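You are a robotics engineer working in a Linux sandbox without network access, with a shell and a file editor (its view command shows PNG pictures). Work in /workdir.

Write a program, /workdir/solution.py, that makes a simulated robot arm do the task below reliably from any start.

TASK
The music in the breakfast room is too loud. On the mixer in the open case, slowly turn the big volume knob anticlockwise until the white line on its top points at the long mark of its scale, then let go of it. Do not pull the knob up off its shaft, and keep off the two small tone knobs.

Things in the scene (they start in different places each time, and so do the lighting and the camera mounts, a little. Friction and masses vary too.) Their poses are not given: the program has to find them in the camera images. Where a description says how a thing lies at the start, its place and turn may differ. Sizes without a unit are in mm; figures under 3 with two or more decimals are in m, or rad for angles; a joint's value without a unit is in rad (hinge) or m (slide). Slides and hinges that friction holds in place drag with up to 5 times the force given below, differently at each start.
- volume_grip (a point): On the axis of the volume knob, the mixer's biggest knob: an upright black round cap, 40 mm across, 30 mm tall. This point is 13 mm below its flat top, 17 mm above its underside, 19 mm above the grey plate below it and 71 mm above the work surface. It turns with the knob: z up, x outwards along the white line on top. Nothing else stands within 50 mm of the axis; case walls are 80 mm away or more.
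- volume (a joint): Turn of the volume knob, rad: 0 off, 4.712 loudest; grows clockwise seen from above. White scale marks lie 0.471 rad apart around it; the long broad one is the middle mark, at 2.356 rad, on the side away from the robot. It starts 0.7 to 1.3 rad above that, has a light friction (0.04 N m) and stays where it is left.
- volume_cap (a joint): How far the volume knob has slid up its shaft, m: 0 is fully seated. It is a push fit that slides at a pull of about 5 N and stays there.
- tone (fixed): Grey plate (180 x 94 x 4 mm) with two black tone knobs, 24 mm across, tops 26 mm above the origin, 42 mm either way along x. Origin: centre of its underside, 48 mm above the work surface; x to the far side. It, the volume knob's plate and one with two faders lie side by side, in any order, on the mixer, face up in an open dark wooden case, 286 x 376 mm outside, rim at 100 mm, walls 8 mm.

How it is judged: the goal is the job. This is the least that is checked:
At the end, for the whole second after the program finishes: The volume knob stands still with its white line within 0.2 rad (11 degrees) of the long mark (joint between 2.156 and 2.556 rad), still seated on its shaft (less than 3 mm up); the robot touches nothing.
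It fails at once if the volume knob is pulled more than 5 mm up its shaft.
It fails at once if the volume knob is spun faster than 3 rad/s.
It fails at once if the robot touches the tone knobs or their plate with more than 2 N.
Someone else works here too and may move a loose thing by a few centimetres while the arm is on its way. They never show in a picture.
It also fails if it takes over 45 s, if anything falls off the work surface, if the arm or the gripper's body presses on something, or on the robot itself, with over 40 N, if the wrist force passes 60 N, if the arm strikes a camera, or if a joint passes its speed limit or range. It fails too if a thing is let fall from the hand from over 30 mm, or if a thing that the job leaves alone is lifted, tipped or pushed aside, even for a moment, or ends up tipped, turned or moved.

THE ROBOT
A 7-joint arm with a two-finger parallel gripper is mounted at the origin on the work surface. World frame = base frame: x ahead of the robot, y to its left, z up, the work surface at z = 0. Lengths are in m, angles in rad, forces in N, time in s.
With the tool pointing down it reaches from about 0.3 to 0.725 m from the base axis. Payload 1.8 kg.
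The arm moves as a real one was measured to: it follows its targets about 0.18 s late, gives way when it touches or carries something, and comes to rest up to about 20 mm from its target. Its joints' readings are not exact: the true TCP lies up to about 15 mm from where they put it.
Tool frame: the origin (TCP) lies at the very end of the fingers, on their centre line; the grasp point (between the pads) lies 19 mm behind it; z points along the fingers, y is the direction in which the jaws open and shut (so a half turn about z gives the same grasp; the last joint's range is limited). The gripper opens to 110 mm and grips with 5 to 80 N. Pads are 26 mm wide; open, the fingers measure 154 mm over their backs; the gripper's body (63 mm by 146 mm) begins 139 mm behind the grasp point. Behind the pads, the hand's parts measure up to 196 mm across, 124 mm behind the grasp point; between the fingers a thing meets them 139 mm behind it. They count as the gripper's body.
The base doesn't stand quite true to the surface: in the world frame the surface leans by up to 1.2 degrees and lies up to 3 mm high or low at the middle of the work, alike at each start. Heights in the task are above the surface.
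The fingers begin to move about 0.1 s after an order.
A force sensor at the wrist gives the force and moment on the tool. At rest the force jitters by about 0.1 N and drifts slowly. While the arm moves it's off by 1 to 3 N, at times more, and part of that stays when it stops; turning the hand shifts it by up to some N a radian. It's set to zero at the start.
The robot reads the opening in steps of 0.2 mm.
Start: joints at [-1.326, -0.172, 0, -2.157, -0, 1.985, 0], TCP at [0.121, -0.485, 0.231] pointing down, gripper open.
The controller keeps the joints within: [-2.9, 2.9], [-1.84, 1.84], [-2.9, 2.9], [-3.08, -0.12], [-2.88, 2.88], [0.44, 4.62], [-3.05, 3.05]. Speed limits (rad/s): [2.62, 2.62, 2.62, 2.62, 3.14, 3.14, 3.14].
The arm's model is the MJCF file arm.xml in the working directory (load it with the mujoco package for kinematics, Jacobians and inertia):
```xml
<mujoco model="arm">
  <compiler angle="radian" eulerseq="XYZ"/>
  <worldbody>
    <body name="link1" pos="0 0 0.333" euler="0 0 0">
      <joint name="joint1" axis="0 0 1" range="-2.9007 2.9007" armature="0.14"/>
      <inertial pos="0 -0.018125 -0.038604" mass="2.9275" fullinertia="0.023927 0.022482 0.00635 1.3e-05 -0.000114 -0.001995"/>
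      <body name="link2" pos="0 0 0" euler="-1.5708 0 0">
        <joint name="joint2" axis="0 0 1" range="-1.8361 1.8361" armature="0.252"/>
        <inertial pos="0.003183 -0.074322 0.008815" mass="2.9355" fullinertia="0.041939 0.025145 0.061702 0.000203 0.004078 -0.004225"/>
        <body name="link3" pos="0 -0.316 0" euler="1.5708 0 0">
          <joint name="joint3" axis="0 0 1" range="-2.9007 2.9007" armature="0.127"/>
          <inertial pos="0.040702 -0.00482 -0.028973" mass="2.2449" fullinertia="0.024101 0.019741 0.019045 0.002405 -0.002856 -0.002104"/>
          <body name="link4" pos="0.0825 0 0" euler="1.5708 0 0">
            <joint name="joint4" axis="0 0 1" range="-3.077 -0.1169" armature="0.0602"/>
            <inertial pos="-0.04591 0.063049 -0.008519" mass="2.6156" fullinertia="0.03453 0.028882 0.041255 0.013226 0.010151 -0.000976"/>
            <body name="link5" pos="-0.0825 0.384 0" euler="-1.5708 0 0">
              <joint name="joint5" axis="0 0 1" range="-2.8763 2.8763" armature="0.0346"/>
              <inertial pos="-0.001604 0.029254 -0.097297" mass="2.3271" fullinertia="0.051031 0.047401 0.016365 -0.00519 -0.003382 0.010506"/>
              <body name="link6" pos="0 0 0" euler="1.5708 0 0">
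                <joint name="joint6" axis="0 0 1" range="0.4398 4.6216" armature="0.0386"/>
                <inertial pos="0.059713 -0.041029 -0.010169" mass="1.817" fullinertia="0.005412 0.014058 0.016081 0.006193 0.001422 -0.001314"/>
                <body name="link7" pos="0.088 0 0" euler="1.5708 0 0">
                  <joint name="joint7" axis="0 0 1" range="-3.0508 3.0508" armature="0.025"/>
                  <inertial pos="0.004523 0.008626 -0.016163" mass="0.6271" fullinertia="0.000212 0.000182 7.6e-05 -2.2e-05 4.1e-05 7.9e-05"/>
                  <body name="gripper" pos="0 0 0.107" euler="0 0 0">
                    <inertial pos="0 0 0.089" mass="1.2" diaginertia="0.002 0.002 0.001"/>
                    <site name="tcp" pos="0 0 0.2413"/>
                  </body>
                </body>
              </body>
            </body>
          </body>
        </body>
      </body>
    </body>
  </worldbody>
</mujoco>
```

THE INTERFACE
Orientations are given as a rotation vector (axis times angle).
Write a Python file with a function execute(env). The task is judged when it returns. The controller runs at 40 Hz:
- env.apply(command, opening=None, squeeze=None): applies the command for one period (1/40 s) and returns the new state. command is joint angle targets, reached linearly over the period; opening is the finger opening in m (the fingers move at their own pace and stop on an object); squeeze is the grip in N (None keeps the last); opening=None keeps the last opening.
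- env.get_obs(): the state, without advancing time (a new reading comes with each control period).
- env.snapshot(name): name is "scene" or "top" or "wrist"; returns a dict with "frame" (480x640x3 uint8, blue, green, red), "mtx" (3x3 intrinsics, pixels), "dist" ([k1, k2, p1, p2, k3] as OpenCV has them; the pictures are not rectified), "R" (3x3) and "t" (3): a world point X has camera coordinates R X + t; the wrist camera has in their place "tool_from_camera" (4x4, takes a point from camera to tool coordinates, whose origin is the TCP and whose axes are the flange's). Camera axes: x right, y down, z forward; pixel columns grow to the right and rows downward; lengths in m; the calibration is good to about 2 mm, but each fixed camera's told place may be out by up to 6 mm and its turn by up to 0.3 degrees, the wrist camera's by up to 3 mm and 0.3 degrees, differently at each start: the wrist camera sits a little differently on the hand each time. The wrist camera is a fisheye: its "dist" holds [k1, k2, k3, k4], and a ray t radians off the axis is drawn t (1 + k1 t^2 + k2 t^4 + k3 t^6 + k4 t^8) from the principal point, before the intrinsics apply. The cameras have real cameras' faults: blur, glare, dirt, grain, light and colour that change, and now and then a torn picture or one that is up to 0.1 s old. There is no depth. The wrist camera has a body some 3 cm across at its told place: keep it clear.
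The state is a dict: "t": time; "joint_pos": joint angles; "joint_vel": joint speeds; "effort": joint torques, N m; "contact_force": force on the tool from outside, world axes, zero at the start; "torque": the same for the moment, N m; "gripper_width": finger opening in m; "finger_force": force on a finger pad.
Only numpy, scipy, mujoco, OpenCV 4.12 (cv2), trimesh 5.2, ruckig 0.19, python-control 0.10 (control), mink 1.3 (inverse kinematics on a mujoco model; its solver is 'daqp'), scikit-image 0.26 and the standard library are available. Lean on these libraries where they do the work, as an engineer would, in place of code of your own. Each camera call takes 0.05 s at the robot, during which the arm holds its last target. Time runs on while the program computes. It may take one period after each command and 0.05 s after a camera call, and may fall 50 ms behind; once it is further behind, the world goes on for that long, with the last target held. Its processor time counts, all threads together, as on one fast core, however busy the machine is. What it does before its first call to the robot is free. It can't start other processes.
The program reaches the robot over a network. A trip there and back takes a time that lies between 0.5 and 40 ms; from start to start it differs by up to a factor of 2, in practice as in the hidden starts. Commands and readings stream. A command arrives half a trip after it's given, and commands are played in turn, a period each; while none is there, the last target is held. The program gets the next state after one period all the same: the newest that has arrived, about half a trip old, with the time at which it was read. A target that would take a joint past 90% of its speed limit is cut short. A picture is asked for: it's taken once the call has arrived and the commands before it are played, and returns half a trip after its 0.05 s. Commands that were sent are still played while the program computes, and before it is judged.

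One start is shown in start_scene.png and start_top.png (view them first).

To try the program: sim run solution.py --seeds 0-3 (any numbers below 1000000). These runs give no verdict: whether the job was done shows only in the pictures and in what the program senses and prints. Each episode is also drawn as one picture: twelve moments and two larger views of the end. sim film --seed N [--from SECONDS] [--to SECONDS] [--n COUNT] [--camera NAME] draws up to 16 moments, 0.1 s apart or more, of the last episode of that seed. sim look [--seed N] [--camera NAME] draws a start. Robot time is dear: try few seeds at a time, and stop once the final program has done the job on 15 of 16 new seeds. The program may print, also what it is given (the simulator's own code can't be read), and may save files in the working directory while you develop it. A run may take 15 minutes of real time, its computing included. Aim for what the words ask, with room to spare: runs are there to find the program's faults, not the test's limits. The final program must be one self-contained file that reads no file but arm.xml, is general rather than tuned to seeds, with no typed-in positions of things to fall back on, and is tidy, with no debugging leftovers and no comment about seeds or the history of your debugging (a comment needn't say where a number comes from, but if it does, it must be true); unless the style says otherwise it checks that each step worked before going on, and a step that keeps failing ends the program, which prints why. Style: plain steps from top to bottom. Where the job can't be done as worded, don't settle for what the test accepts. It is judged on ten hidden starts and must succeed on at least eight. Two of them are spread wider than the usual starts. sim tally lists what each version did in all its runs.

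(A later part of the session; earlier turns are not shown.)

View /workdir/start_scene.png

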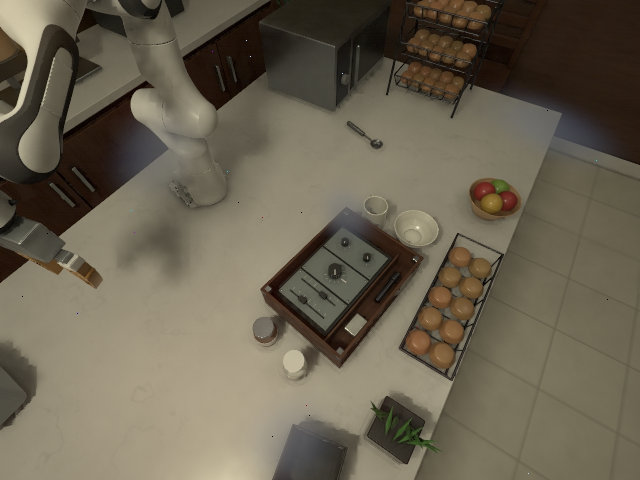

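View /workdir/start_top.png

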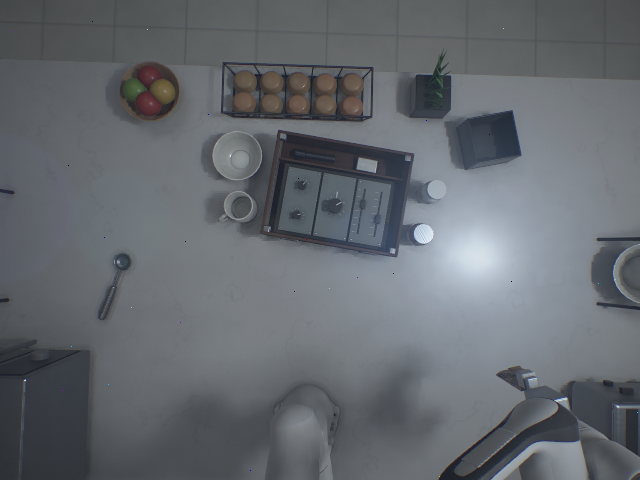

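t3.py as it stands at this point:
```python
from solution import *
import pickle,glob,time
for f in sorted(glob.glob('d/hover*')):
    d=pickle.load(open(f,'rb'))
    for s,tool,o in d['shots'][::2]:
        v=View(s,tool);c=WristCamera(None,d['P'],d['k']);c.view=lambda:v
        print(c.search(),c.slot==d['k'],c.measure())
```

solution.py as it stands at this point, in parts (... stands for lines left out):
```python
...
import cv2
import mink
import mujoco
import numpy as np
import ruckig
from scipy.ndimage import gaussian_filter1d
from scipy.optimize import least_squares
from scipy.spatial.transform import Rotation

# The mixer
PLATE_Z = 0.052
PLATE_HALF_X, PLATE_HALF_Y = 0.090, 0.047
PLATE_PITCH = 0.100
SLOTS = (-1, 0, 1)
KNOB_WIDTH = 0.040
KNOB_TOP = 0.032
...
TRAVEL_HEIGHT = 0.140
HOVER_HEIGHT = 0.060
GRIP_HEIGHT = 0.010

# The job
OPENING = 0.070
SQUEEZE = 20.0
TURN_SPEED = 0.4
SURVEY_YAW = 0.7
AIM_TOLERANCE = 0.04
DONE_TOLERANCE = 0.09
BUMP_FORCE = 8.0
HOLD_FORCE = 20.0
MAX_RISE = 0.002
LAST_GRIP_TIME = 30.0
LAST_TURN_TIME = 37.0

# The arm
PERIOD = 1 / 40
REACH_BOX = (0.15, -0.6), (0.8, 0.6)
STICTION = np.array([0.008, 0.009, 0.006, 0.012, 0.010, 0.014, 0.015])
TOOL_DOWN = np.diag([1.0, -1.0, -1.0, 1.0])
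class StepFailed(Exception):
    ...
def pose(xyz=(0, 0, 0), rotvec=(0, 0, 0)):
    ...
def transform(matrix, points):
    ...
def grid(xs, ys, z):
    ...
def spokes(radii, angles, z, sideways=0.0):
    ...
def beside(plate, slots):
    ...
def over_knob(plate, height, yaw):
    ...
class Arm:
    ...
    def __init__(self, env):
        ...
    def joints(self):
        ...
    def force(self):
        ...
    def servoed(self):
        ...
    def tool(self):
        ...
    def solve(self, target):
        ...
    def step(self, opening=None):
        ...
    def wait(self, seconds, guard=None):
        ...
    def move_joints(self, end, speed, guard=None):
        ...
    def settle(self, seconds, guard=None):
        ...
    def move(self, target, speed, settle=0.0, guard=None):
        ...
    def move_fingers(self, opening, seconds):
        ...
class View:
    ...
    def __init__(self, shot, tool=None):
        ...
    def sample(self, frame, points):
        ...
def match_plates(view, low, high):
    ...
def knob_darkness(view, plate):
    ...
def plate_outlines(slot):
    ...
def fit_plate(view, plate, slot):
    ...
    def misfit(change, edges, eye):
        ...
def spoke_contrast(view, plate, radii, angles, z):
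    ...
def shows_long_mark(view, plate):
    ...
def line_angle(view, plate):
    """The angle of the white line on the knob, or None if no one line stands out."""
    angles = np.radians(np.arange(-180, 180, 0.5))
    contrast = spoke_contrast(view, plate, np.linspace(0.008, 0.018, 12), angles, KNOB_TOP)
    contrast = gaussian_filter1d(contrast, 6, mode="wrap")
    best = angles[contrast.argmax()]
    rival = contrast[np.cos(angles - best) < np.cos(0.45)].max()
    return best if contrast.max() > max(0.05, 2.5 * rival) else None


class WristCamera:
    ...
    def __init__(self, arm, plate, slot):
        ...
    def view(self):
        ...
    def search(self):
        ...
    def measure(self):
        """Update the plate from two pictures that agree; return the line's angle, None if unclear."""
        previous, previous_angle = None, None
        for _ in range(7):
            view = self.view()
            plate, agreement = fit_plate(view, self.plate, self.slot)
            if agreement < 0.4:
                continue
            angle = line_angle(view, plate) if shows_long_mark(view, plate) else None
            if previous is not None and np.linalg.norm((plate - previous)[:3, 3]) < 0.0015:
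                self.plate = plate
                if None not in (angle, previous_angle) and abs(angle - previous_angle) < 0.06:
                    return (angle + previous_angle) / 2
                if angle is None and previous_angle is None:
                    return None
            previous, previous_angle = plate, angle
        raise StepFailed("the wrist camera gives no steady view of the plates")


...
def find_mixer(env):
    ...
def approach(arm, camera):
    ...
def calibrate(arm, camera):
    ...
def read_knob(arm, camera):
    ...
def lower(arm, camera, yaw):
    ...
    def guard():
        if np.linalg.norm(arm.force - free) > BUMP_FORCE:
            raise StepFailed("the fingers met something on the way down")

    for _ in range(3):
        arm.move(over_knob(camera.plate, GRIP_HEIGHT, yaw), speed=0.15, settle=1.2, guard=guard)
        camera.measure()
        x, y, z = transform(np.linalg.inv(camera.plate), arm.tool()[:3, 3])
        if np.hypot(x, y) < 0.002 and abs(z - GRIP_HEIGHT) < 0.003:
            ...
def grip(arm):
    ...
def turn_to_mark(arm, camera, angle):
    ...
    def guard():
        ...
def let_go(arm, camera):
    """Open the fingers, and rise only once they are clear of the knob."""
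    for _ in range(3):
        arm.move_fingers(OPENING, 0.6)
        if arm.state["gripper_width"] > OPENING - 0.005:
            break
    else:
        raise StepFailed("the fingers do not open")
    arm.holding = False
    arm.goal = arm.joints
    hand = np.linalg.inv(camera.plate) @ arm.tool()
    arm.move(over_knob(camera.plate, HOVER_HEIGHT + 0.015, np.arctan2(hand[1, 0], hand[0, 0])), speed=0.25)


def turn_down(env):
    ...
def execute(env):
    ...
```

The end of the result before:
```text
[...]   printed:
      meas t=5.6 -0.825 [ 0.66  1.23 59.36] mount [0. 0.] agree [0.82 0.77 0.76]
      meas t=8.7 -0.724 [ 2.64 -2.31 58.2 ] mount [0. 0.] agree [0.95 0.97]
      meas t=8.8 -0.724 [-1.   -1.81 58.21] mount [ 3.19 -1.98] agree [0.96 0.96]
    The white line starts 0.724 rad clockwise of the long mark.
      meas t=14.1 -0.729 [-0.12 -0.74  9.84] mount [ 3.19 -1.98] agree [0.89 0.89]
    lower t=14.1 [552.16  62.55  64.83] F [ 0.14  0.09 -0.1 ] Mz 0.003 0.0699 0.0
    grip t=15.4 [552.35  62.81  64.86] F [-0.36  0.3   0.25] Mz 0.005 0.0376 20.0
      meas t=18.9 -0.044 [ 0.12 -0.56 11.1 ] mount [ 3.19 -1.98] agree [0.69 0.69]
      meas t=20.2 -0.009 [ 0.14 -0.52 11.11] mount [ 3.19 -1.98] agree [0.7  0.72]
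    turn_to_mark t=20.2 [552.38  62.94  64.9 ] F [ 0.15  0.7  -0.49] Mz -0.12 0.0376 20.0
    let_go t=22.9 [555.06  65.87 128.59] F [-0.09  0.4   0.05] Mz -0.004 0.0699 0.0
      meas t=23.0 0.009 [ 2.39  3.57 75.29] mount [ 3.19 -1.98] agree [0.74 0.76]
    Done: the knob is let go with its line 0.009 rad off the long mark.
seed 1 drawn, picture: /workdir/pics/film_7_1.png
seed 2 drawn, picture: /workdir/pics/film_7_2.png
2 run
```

```bash
cd /workdir; ls d; cat > v2.py <<'E'
from solution import *
import pickle,glob,sys
L,SH=pickle.load(open(glob.glob('d/run_52*')[0],'rb'))
R=[]
for i in(2,5,12,len(SH)-1):
    d,p,k=SH[i];v=View.__new__(View);v.__dict__=dict(d,grey=d['grey'].astype('f4')+10)
    xs=-np.arange(-.11,.11,.0004);ys=-np.arange(-.17,.17,.0004)-k*.1
    im=cv2.cvtColor((v.sample(p,grid(xs,ys,0.))-10).astype('u1'),8)
    for x,y,_ in plate_outlines(k)[0]: cv2.circle(im,(round((ys[0]-y)/.0004),round((xs[0]-x)/.0004)),1,(0,0,255),-1)
    g=-np.linspace(-.045,.045,len(xs));b=cv2.cvtColor((v.sample(p,grid(g,g,KNOB_TOP))-10).astype('u1'),8);c=len(xs)//2
    cv2.circle(b,(c,c),round(c*20/45),(0,0,255));cv2.drawMarker(b,(c,c),(0,0,255),0,600)
    print(line_angle(v,p));R.append(np.hstack([im,b]))
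cv2.imwrite('m.png',np.vstack(R[:3]))
E
python v2.py
```

View /workdir/m.png

View /workdir/pics/film_7_2.png

```text
hover_464_170.pkl
hover_517_-8.pkl
hover_549_67.pkl
run_476_158.pkl
run_530_-36.pkl
start_1799188338811149821_123083498.pkl
start_1799188338909529731_107237157.pkl
Traceback (most recent call last):
  File "/workdir/v2.py", line 3, in <module>
    L,SH=pickle.load(open(glob.glob('d/run_52*')[0],'rb'))
                          ~~~~~~~~~~~~~~~~~~~~~~^^^
IndexError: list index out of range
```

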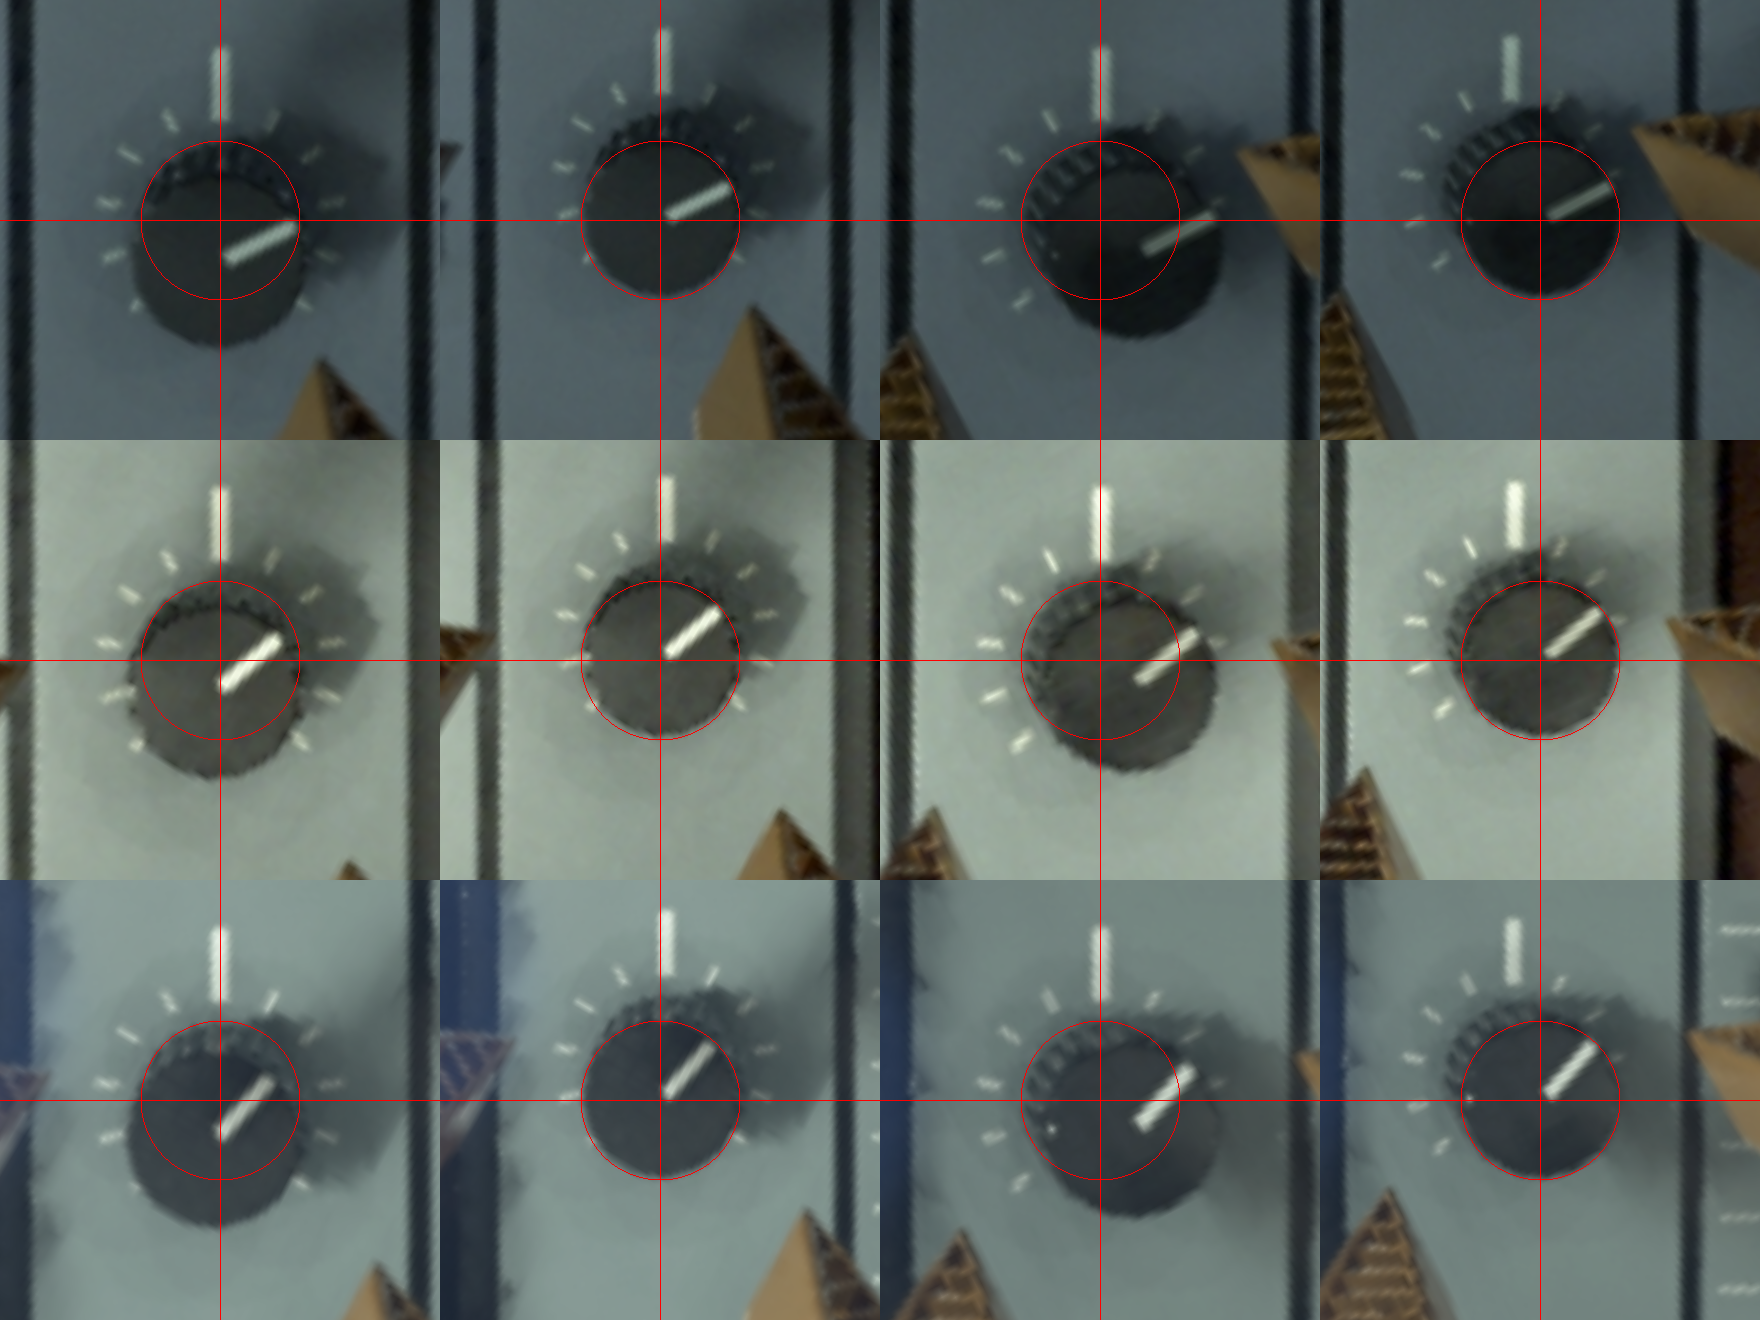

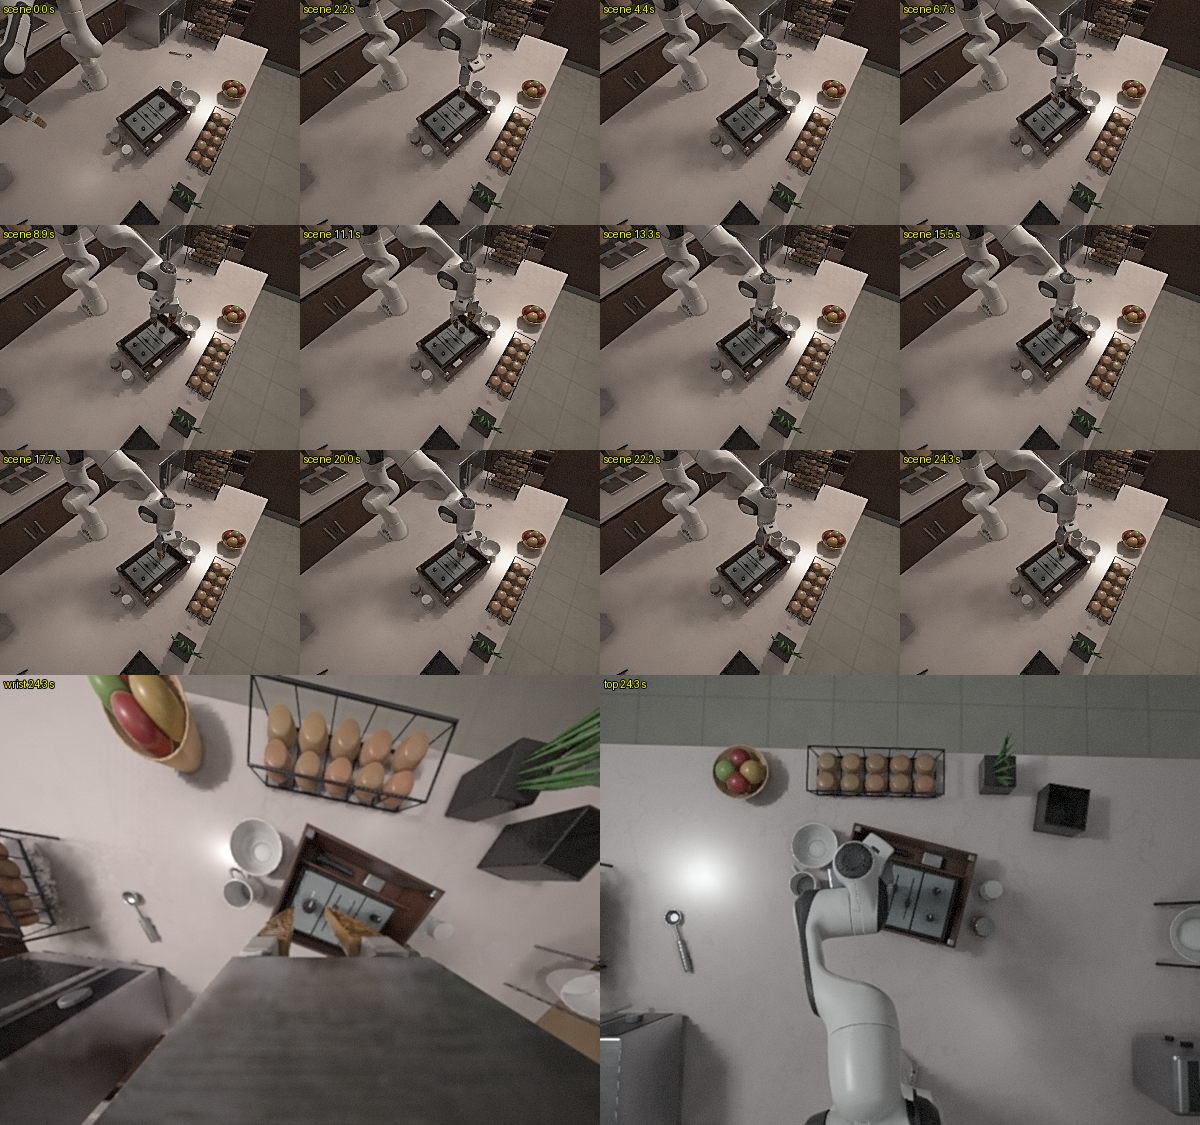

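```bash
cd /workdir; sed -i 's/run_52/run_53/' v2.py; python v2.py
```

View /workdir/m.png

```text
-0.8203047484373349
-0.7243116395776468
-0.008726646259971648
0.008726646259971648
```

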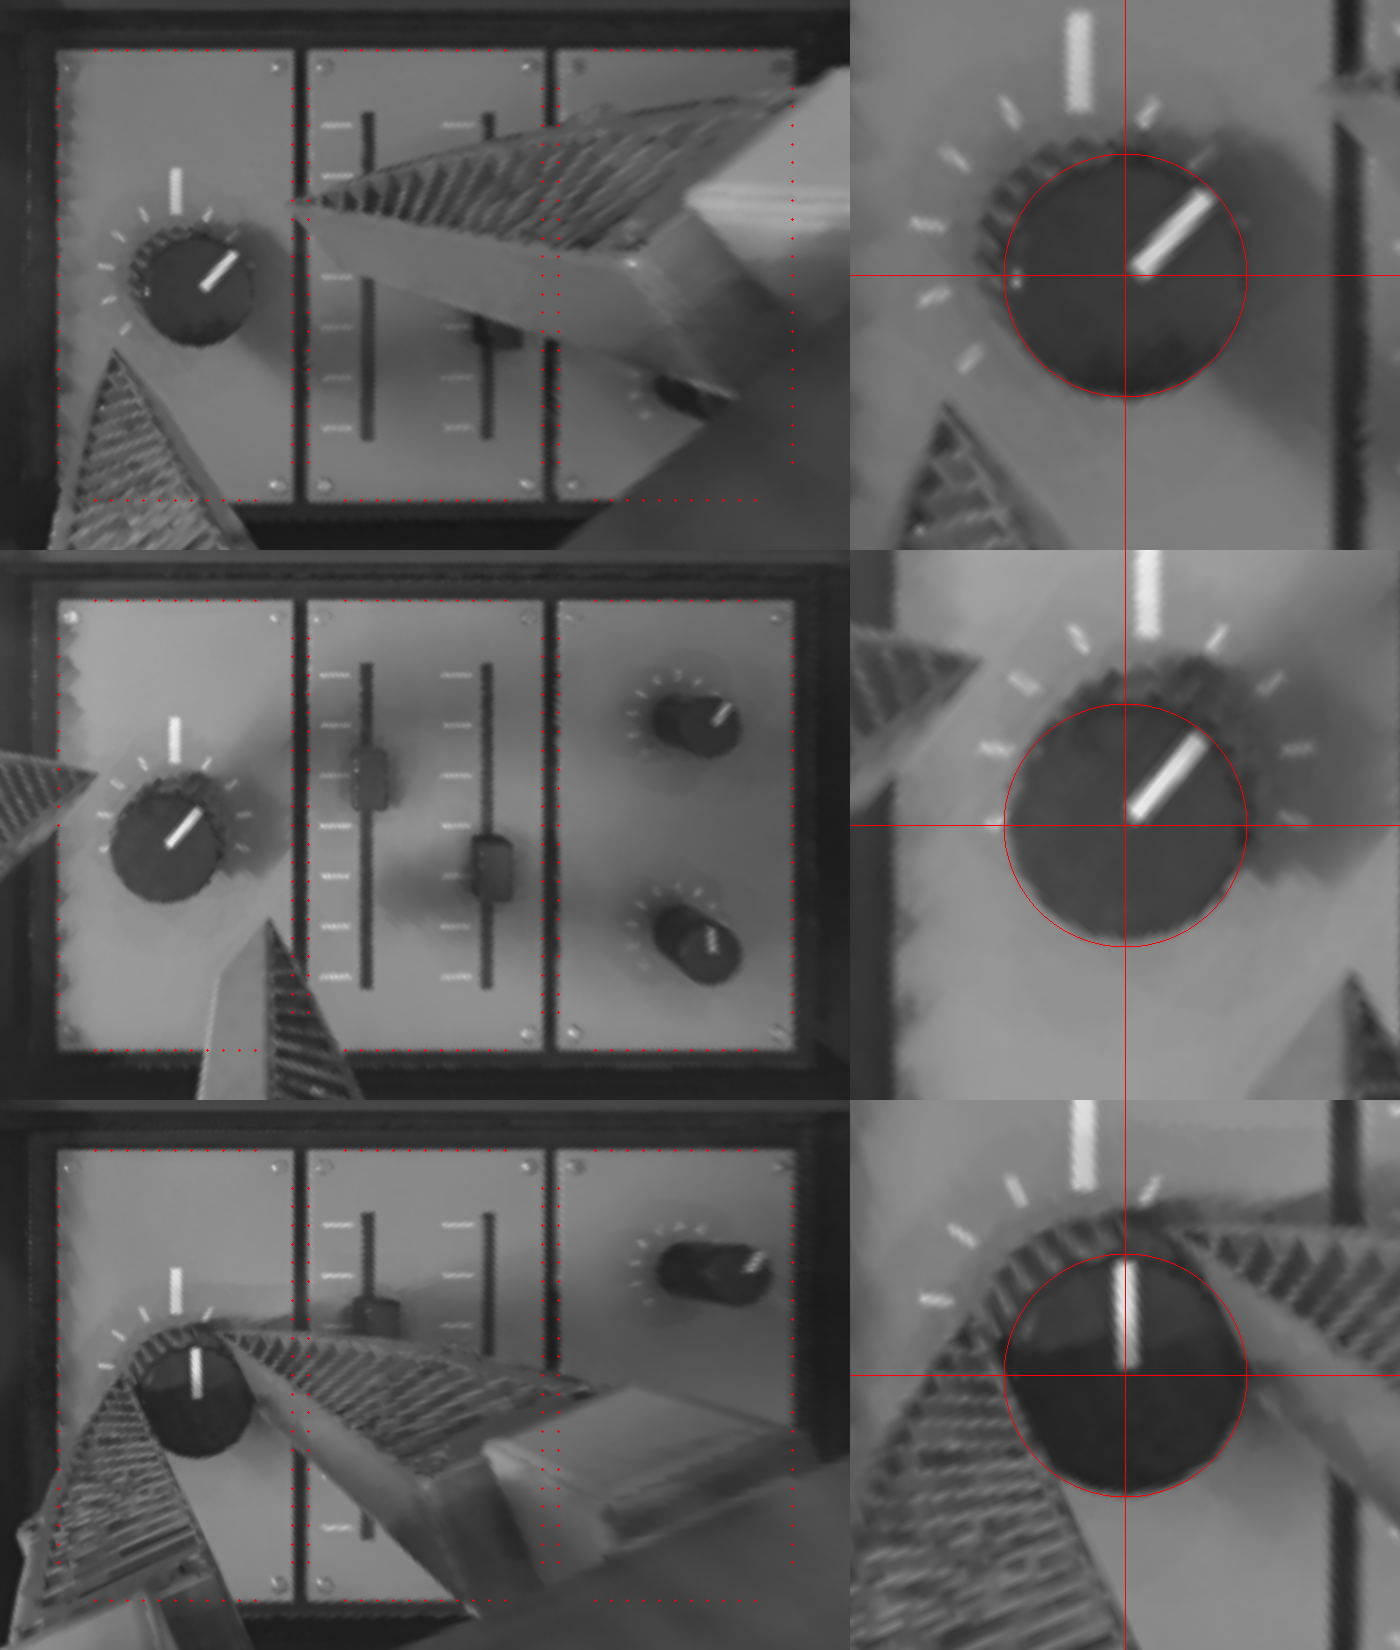

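```bash
cd /workdir; cat > t4.py <<'E'
from solution import *
import pickle,glob,sys
np.set_printoptions(precision=3,suppress=True,linewidth=220)
def fit2(view, plate, slot, tool, wall, mask):
    points, normals = plate_outlines(slot)
    if mask:
        Ti=np.linalg.inv(tool);e=transform(Ti,view.eye);p=transform(Ti@plate,points)
        r=e+(p-e)[:,None]*np.linspace(.1,1,60)[:,None];x,y,z=abs(r[...,0]),abs(r[...,1]),r[...,2]
        hid=((x<.018)&(y>.015)&(y<.04-.3*z)&(z<0))|((x<.036)&(y<.1)&(z<-.14))
        ok=~hid.any(1);points,normals=points[ok],normals[ok]
    along = np.cross(normals, (0, 0, 1))
    def misfit(change, edges, eye):
        undo = np.linalg.inv(pose(change[:3], change[3:6]))
        edges, eye = transform(undo, edges), transform(undo, eye)
        hits = eye + (edges - eye) * (eye[2] / (eye[2] - edges[:, 2:]))
        f=(((eye-points)*normals).sum(1)/eye[2]).clip(0)
        return ((hits - points) * normals).sum(axis=1) - change[6]-wall*change[7]*f
    for reach in (0.012, 0.006, 0.003):
        offsets = np.arange(-reach, reach, 0.00025)
        across = points[:, None] + normals[:, None] * offsets[:, None]
        profiles = sum(view.sample(plate, across + shift * along[:, None]) for shift in (-0.0015, 0, 0.0015))
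        slopes = gaussian_filter1d(profiles, 3, axis=1, order=1, mode="nearest")
        edges = points + normals * offsets[slopes.argmin(axis=1), None]
        fit = least_squares(misfit, np.zeros(8), args=(edges, transform(np.linalg.inv(plate), view.eye)),
                            loss="cauchy", f_scale=reach / 6, x_scale=[0.001] * 3 + [0.01] * 3 + [0.001]*2,
                            gtol=None, ftol=1e-5, max_nfev=25)
        plate = plate @ pose(fit.x[:3], fit.x[3:6])
    return plate, np.mean(np.abs(fit.fun) < 0.001),fit.x[6:]*1e3
def own(v,p,a):
    xs=np.linspace(.004,.017,27);ys=np.linspace(-.0045,.0045,37)
    S=v.sample(p@pose(rotvec=(0,0,a)),grid(xs,ys,KNOB_TOP))
    lo=np.maximum(S[:,:1],S[:,-1:]);w=(S-lo-.2*(S.max(1,keepdims=True)-lo)).clip(0)+1e-6
    c=(w*ys).sum(1)/w.sum(1);return a+np.polyfit(xs,c,1)[0]
TC=pickle.load(open(glob.glob('d/start*')[0],'rb'))['wrist'][0]['tool_from_camera']
sets=[]
for f in sorted(glob.glob('d/hover*')):
    d=pickle.load(open(f,'rb'));S=[]
    for s,tool,o in d['shots'][::2]:
        v=View(s,tool);c=WristCamera(None,d['P'],d['k']);c.view=lambda:v;c.search();S.append((v,c.plate,c.slot))
    sets.append((f,S))
for f in sorted(glob.glob('d/run*')):
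    S=[]
    for d,p,k in pickle.load(open(f,'rb'))[1][2::2]:
        v=View.__new__(View);v.__dict__=dict(d,grey=d['grey'].astype('f4')+10);S.append((v,p,k))
    sets.append((f,S))
for f,S in sets:
    print(f)
    for wall,mask in((0,0),(0,1),(1,0),(1,1)):
        R=[fit2(v,p,k,np.linalg.inv(TC@v.camera_from_world),wall,mask) for v,p,k in S]
        A=np.array([line_angle(s[0],r[0]) for s,r in zip(S,R)])
        print(wall,mask,A,'z',np.round([r[0][2,3]*1e3 for r in R],1),'wall',np.round([r[2][1] for r in R],1),np.round([r[1] for r in R],2))
    print('own',np.array([own(s[0],r[0],a) for s,r,a in zip(S,R,A)]))
E
python t4.py
```

```text
d/hover_464_170.pkl
0 0 [-1.108 -1.117 -1.108 -1.126 -1.126] z [56.6 57.1 57.  56.7 56.4] wall [0. 0. 0. 0. 0.] [0.94 0.91 0.89 0.84 0.84]
0 1 [-1.108 -1.108 -1.1   -1.126 -1.143] z [56.6 56.9 57.  56.5 56.6] wall [0. 0. 0. 0. 0.] [1. 1. 1. 1. 1.]
1 0 [-1.108 -1.117 -1.108 -1.126 -1.117] z [56.1 57.  56.6 56.7 56.7] wall [-2.1 -0.5 -0.9  0.1  0.8] [0.94 0.91 0.89 0.84 0.84]
1 1 [-1.108 -1.108 -1.1   -1.134 -1.126] z [56.1 56.8 56.6 56.2 56.9] wall [-1.7 -0.6 -0.8 -0.9  1.3] [1. 1. 1. 1. 1.]
own [-1.105 -1.112 -1.11  -1.105 -1.103]
d/hover_517_-8.pkl
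0 0 [-0.873 -0.846 -0.864 -0.873 -0.873] z [55.3 55.  54.9 55.2 55.1] wall [0. 0. 0. 0. 0.] [0.85 0.8  0.71 0.92 0.93]
0 1 [-0.864 -0.855 -0.855 -0.873 -0.873] z [55.6 54.9 55.2 54.9 55.2] wall [0. 0. 0. 0. 0.] [0.99 0.98 1.   0.98 1.  ]
1 0 [-0.864 -0.855 -0.864 -0.881 -0.873] z [54.  54.6 55.5 54.1 54.1] wall [-1.7 -0.4  0.7 -1.7 -2.5] [0.88 0.79 0.71 0.92 0.93]
1 1 [-0.873 -0.864 -0.855 -0.89  -0.873] z [54.  54.  54.6 53.7 54.1] wall [-1.6 -1.  -0.8 -2.  -2.5] [1.   0.98 1.   0.98 1.  ]
own [-0.861 -0.859 -0.851 -0.862 -0.853]
d/hover_549_67.pkl
0 0 [-0.724 -0.733 -0.724 -0.777 -0.759] z [54.1 54.8 54.9 53.5 53.9] wall [0. 0. 0. 0. 0.] [1.   0.94 0.96 0.86 0.78]
0 1 [-0.733 -0.742 -0.724 -0.777 -0.803] z [53.9 54.6 54.8 53.7 52.7] wall [0. 0. 0. 0. 0.] [1.   0.99 1.   0.98 1.  ]
1 0 [-0.724 -0.733 -0.724 -0.742 -0.75 ] z [54.8 55.1 55.1 56.  55.5] wall [1.1 0.7 0.5 1.7 1.8] [1.   0.94 0.96 0.87 0.79]
1 1 [-0.724 -0.742 -0.724 -0.768 -0.759] z [54.8 55.2 55.  54.7 55.1] wall [1.3 0.9 0.4 0.8 1.8] [1.   0.99 1.   0.99 0.99]
own [-0.739 -0.736 -0.723 -0.734 -0.736]
d/run_476_158.pkl
0 0 [-1.126 -1.108 -1.108 -1.108 -0.044  0.     0.009] z [56.5 57.  57.  56.9 56.4 56.4 56.6] wall [0. 0. 0. 0. 0. 0. 0.] [0.92 0.89 0.88 0.82 0.83 0.84 0.92]
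0 1 [-1.143 -1.1   -1.1   -1.1   -0.044 -0.009  0.   ] z [56.6 56.8 56.9 56.8 56.6 56.7 56.7] wall [0. 0. 0. 0. 0. 0. 0.] [1. 1. 1. 1. 1. 1. 1.]
1 0 [-1.126 -1.108 -1.108 -1.108 -0.026  0.009  0.017] z [56.9 56.5 56.6 56.7 56.8 56.7 56.9] wall [ 0.9 -1.1 -1.  -0.8  1.4  1.3  1.1] [0.93 0.89 0.87 0.82 0.83 0.84 0.92]
1 1 [-1.134 -1.1   -1.1   -1.1   -0.035  0.     0.009] z [56.7 56.6 56.7 56.8 56.7 56.8 56.9] wall [ 0.6 -0.7 -0.9 -0.2  1.1  1.   1.1] [1. 1. 1. 1. 1. 1. 1.]
own [-1.104 -1.109 -1.11  -1.109 -0.005  0.039  0.034]
d/run_530_-36.pkl
0 0 [-0.82  -0.724 -0.724 -0.724 -0.044  0.     0.   ] z [52.7 54.9 55.  55.  53.8 53.9 53.2] wall [0. 0. 0. 0. 0. 0. 0.] [0.77 0.97 0.96 0.88 0.69 0.71 0.75]
0 1 [-0.82  -0.724 -0.724 -0.733 -0.035  0.009  0.009] z [52.2 54.7 54.7 54.8 54.1 53.9 53.1] wall [0. 0. 0. 0. 0. 0. 0.] [1.   1.   1.   0.99 1.   1.   1.  ]
1 0 [-0.803 -0.724 -0.724 -0.724 -0.035  0.     0.026] z [53.5 55.1 55.2 55.2 54.7 54.2 55.6] wall [0.5 0.6 0.6 0.5 0.8 0.4 1.8] [0.76 0.97 0.97 0.89 0.69 0.69 0.76]
1 1 [-0.777 -0.724 -0.724 -0.733 -0.017  0.026  0.026] z [54.7 54.8 54.9 55.1 55.7 55.7 55.3] wall [1.6 0.4 0.5 0.5 1.3 1.3 1.6] [1.   1.   1.   1.   0.99 1.   1.  ]
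own [-0.73  -0.72  -0.726 -0.729 -0.008  0.037  0.032]
```

```bash
cd /workdir; python - <<'E'
s=open('solution.py').read()
def rep(a,b):
    global s
    assert s.count(a)==1,a
    s=s.replace(a,b)
rep('''    return best if contrast.max() > max(0.05, 2.5 * rival) else None
''','''    if contrast.max() < max(0.05, 2.5 * rival):
        return None

    # The slope of the line's own centre is unaffected by a small error in the knob's place.
    xs, ys = np.linspace(0.004, 0.017, 27), np.linspace(-0.0045, 0.0045, 37)
    strip = view.sample(plate @ pose(rotvec=(0, 0, best)), grid(xs, ys, KNOB_TOP))
    strip -= np.maximum(strip[:, :1], strip[:, -1:])
    weights = (strip - 0.2 * strip.max(axis=1, keepdims=True)).clip(0) + 1e-6
    slope = theilslopes(weights @ ys / weights.sum(axis=1), xs)[0]
    return best + slope if abs(slope) < 0.2 else None
''')
rep("import Rotation\n","import Rotation\nfrom scipy.stats import theilslopes\n")
rep("previous, previous_angle = None, None","previous, previous_angle, steady = None, None, False")
rep("                self.plate = plate\n","                self.plate, steady = plate, True\n")
rep('''                if angle is None and previous_angle is None:
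                    return None
''','')
rep("abs(angle - previous_angle) < 0.06","abs(angle - previous_angle) < 0.04")
rep('''        raise StepFailed("the wrist camera gives no steady view of the plates")
''','''        if not steady:
            raise StepFailed("the wrist camera gives no steady view of the plates")
        return None
''')
rep("LAST_GRIP_TIME = 30.0","LAST_GRIP_TIME = 28.0")
rep("AIM_TOLERANCE = 0.04","AIM_TOLERANCE = 0.03")
rep("DONE_TOLERANCE = 0.09","DONE_TOLERANCE = 0.08")
rep("np.hypot(x, y) < 0.002 ","np.hypot(x, y) < 0.0025 ")
rep('''hand[0, 0])), speed=0.25)
''','''hand[0, 0])), speed=0.25)
    if arm.tool()[2, 3] - camera.plate[2, 3] < KNOB_TOP + 0.015:
        raise StepFailed("the hand does not rise clear of the knob")
''')
open('solution.py','w').write(s)
E
python t3.py && cat solution.py dbg_tail.py > dbg.py && sim run dbg.py --seeds 134-136; sim run dbg.py --seeds 115-116
```

```text
True True -1.105293610125139
True True -1.112109030863292
True True -1.1111185617319737
True True -1.1086126596937567
True True -1.104268230530976
True True -0.8595833557097964
True True -0.8564649439219989
True True -0.8511480270811027
True True -0.8603266629973159
True True -0.8522334698235718
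True True -0.7390512708567596
True True -0.7378135454834384
True True -0.7233183629277202
True True -0.733949501442632
True True -0.7352488299022903
seed 134: ran (22.77 s, 0.24 s of it while the program computed)
  peaks (forces smoothed over 0.04 s; joint_speed as a share of its limit): {'wrist_N': 2.47, 'joint_speed': 0.45}
  printed:
      meas t=5.4 -0.769 [-0.42 -0.7  57.57] mount [0. 0.] agree [0.94 0.91 0.9 ]
      meas t=8.5 -0.774 [-0.23  1.55 60.27] mount [0. 0.] agree [0.89 0.88]
      meas t=8.7 -0.775 [ 1.03  1.44 60.29] mount [-1.08  0.69] agree [0.88 0.88]
    The white line starts 0.775 rad clockwise of the long mark.
      meas t=14.1 -0.774 [ 1.15 -0.32  9.53] mount [-1.08  0.69] agree [0.8  0.78]
    lower t=14.1 [465.67 -54.24  61.9 ] F [0.43 0.54 0.18] Mz -0.001 0.0699 0.0
    grip t=15.4 [465.65 -54.29  61.9 ] F [ 0.15 -1.12  0.32] Mz 0.009 0.0376 20.0
      meas t=18.6 -0.007 [1.39 0.11 9.27] mount [-1.08  0.69] agree [0.78 0.8 ]
    turn_to_mark t=18.6 [465.72 -53.73  61.92] F [-0.32  0.79  1.5 ] Mz -0.135 0.0376 20.0
    let_go t=21.3 [463.86 -52.2  124.28] F [0.39 1.13 0.1 ] Mz -0.001 0.0699 0.0
      meas t=21.5 -0.008 [ 0.35  2.63 71.44] mount [-1.08  0.69] agree [0.88 0.88]
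    Done: the knob is let go with its line 0.008 rad off the long mark.
seed 135: ran (23.17 s, 0.24 s of it while the program computed)
  peaks (forces smoothed over 0.04 s; joint_speed as a share of its limit): {'wrist_N': 2.52, 'joint_speed': 0.45}
  printed:
      meas t=5.8 -0.77 [ 2.    0.9  58.18] mount [0. 0.] agree [0.97 0.96 0.96]
      meas t=8.9 -0.763 [ 1.7  -0.63 60.35] mount [0. 0.] agree [0.76 0.77]
      meas t=9.1 -0.763 [ 1.05  0.39 60.29] mount [1.11 0.46] agree [0.76 0.73]
    The white line starts 0.763 rad clockwise of the long mark.
      meas t=14.2 -0.767 [ 0.49 -0.43  9.44] mount [1.11 0.46] agree [0.77 0.76]
    lower t=14.2 [603.57 -52.54  61.74] F [ 0.05 -1.02 -0.49] Mz -0.001 0.0699 0.0
    grip t=15.6 [603.42 -52.2   61.76] F [ 0.67 -1.63 -1.04] Mz -0.001 0.0376 20.0
      meas t=19.1 -0.007 [0.32 0.12 9.31] mount [1.11 0.46] agree [0.89 0.88]
    turn_to_mark t=19.1 [603.29 -52.02  61.76] F [ 0.42 -1.76 -0.36] Mz -0.044 0.0376 20.0
    let_go t=21.7 [600.68 -50.47 130.28] F [ 0.69 -1.03 -0.24] Mz -0.002 0.0699 0.0
      meas t=21.9 -0.005 [ 0.9   3.03 77.6 ] mount [1.11 0.46] agree [0.92 0.92]
    Done: the knob is let go with its line 0.005 rad off the long mark.
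seed 136: ran (23.77 s, 0.24 s of it while the program computed)
  peaks (forces smoothed over 0.04 s; joint_speed as a share of its limit): {'wrist_N': 3.08, 'joint_speed': 0.45}
  printed:
      meas t=5.7 -1.132 [ 0.56  5.8  57.86] mount [0. 0.] agree [0.8  0.69 0.7 ]
      meas t=8.8 -1.133 [-2.79  6.74 59.04] mount [0. 0.] agree [0.97 0.98]
      meas t=8.9 -1.134 [-1.42  8.06 59.14] mount [-0.23  1.89] agree [0.96 0.97]
    The white line starts 1.134 rad clockwise of the long mark.
      meas t=13.9 -1.131 [ 0.74 -0.29  9.88] mount [-0.23  1.89] agree [0.9 0.9]
    lower t=13.9 [612.83 121.02  65.01] F [-0.04 -0.46 -0.13] Mz 0.007 0.0699 0.0
    grip t=15.2 [612.84 121.01  65.01] F [ 0.22 -0.2  -0.09] Mz -0.0 0.0376 20.0
      meas t=19.7 -0.005 [0.77 0.48 9.89] mount [-0.23  1.89] agree [0.67 0.65]
    turn_to_mark t=19.7 [612.8  121.72  65.02] F [-0.19  1.37  0.44] Mz -0.121 0.0376 20.0
    let_go t=22.3 [616.67 121.76 127.22] F [ 0.83 -0.22  0.01] Mz 0.006 0.0699 0.0
      meas t=22.5 0.001 [ 5.46  0.36 71.88] mount [-0.23  1.89] agree [0.73 0.77]
    Done: the knob is let go with its line 0.001 rad off the long mark.
seed 134 drawn, picture: /workdir/pics/film_10_134.png
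seed 135 drawn, picture: /workdir/pics/film_10_135.png
seed 136 drawn, picture: /workdir/pics/film_10_136.png
3 run
seed 115: ran (23.58 s, 0.18 s of it while the program computed)
  peaks (forces smoothed over 0.04 s; joint_speed as a share of its limit): {'wrist_N': 7.11, 'joint_speed': 0.45}
  printed:
      meas t=5.2 -1.153 [ 0.16  1.72 57.69] mount [0. 0.] agree [0.98 0.95 0.96]
      meas t=8.3 -1.152 [ 2.49  3.58 60.19] mount [0. 0.] agree [0.71 0.73]
      meas t=8.5 -1.154 [ 2.84  2.21 60.14] mount [-1.25 -0.83] agree [0.75 0.7 ]
    The white line starts 1.154 rad clockwise of the long mark.
      meas t=13.5 -1.152 [ 0.81 -0.89  9.36] mount [-1.25 -0.83] agree [0.71 0.71]
    lower t=13.5 [ 464.76 -188.81   59.04] F [ 0.3  -0.41  0.03] Mz -0.001 0.0699 0.0
    grip t=14.8 [ 464.75 -188.84   59.04] F [-0.42 -1.02  0.38] Mz -0.009 0.0376 20.0
      meas t=19.4 -0.004 [1.16 0.31 9.18] mount [-1.25 -0.83] agree [0.92 0.92]
    turn_to_mark t=19.4 [ 464.95 -187.71   58.97] F [-2.78  0.4   5.25] Mz -0.11 0.0376 20.0
    let_go t=22.1 [ 467.07 -187.68  120.33] F [ 0.88 -0.62  0.06] Mz -0.018 0.0699 0.0
      meas t=22.3 -0.004 [ 3.91  0.93 70.43] mount [-1.25 -0.83] agree [0.96 0.96]
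    Done: the knob is let go with its line 0.004 rad off the long mark.
seed 116: ran (23.03 s, 0.21 s of it while the program computed)
  peaks (forces smoothed over 0.04 s; joint_speed as a share of its limit): {'wrist_N': 2.64, 'joint_speed': 0.45}
  printed:
      meas t=5.5 -0.852 [ 0.34  0.58 58.07] mount [0. 0.] agree [0.98 0.95 0.95]
      meas t=8.5 -0.858 [ 0.24  4.14 59.85] mount [0. 0.] agree [0.73 0.73]
      meas t=8.7 -0.857 [ 2.27  2.98 60.16] mount [-2.52  0.55] agree [0.72 0.74]
    The white line starts 0.857 rad clockwise of the long mark.
      meas t=13.8 -0.862 [ 0.55 -0.57  9.3 ] mount [-2.52  0.55] agree [0.76 0.76]
    lower t=13.8 [531.26 -14.37  64.07] F [-0.44  0.99  0.32] Mz -0.009 0.0699 0.0
    grip t=15.1 [531.65 -14.36  64.34] F [-0.54  0.42  0.3 ] Mz -0.007 0.0376 20.0
      meas t=18.9 -0.004 [1.32 0.02 9.8 ] mount [-2.52  0.55] agree [0.92 0.94]
    turn_to_mark t=18.9 [531.71 -13.64  64.38] F [-3.35  0.1   1.28] Mz -0.098 0.0376 20.0
    let_go t=21.6 [531.78 -12.39 125.25] F [-1.38  0.87 -0.18] Mz -0.005 0.0699 0.0
      meas t=21.7 -0.006 [ 2.36  1.7  70.24] mount [-2.52  0.55] agree [0.94 0.94]
    Done: the knob is let go with its line 0.006 rad off the long mark.
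seed 115 drawn, picture: /workdir/pics/film_12_115.png
seed 116 drawn, picture: /workdir/pics/film_12_116.png
2 run
```

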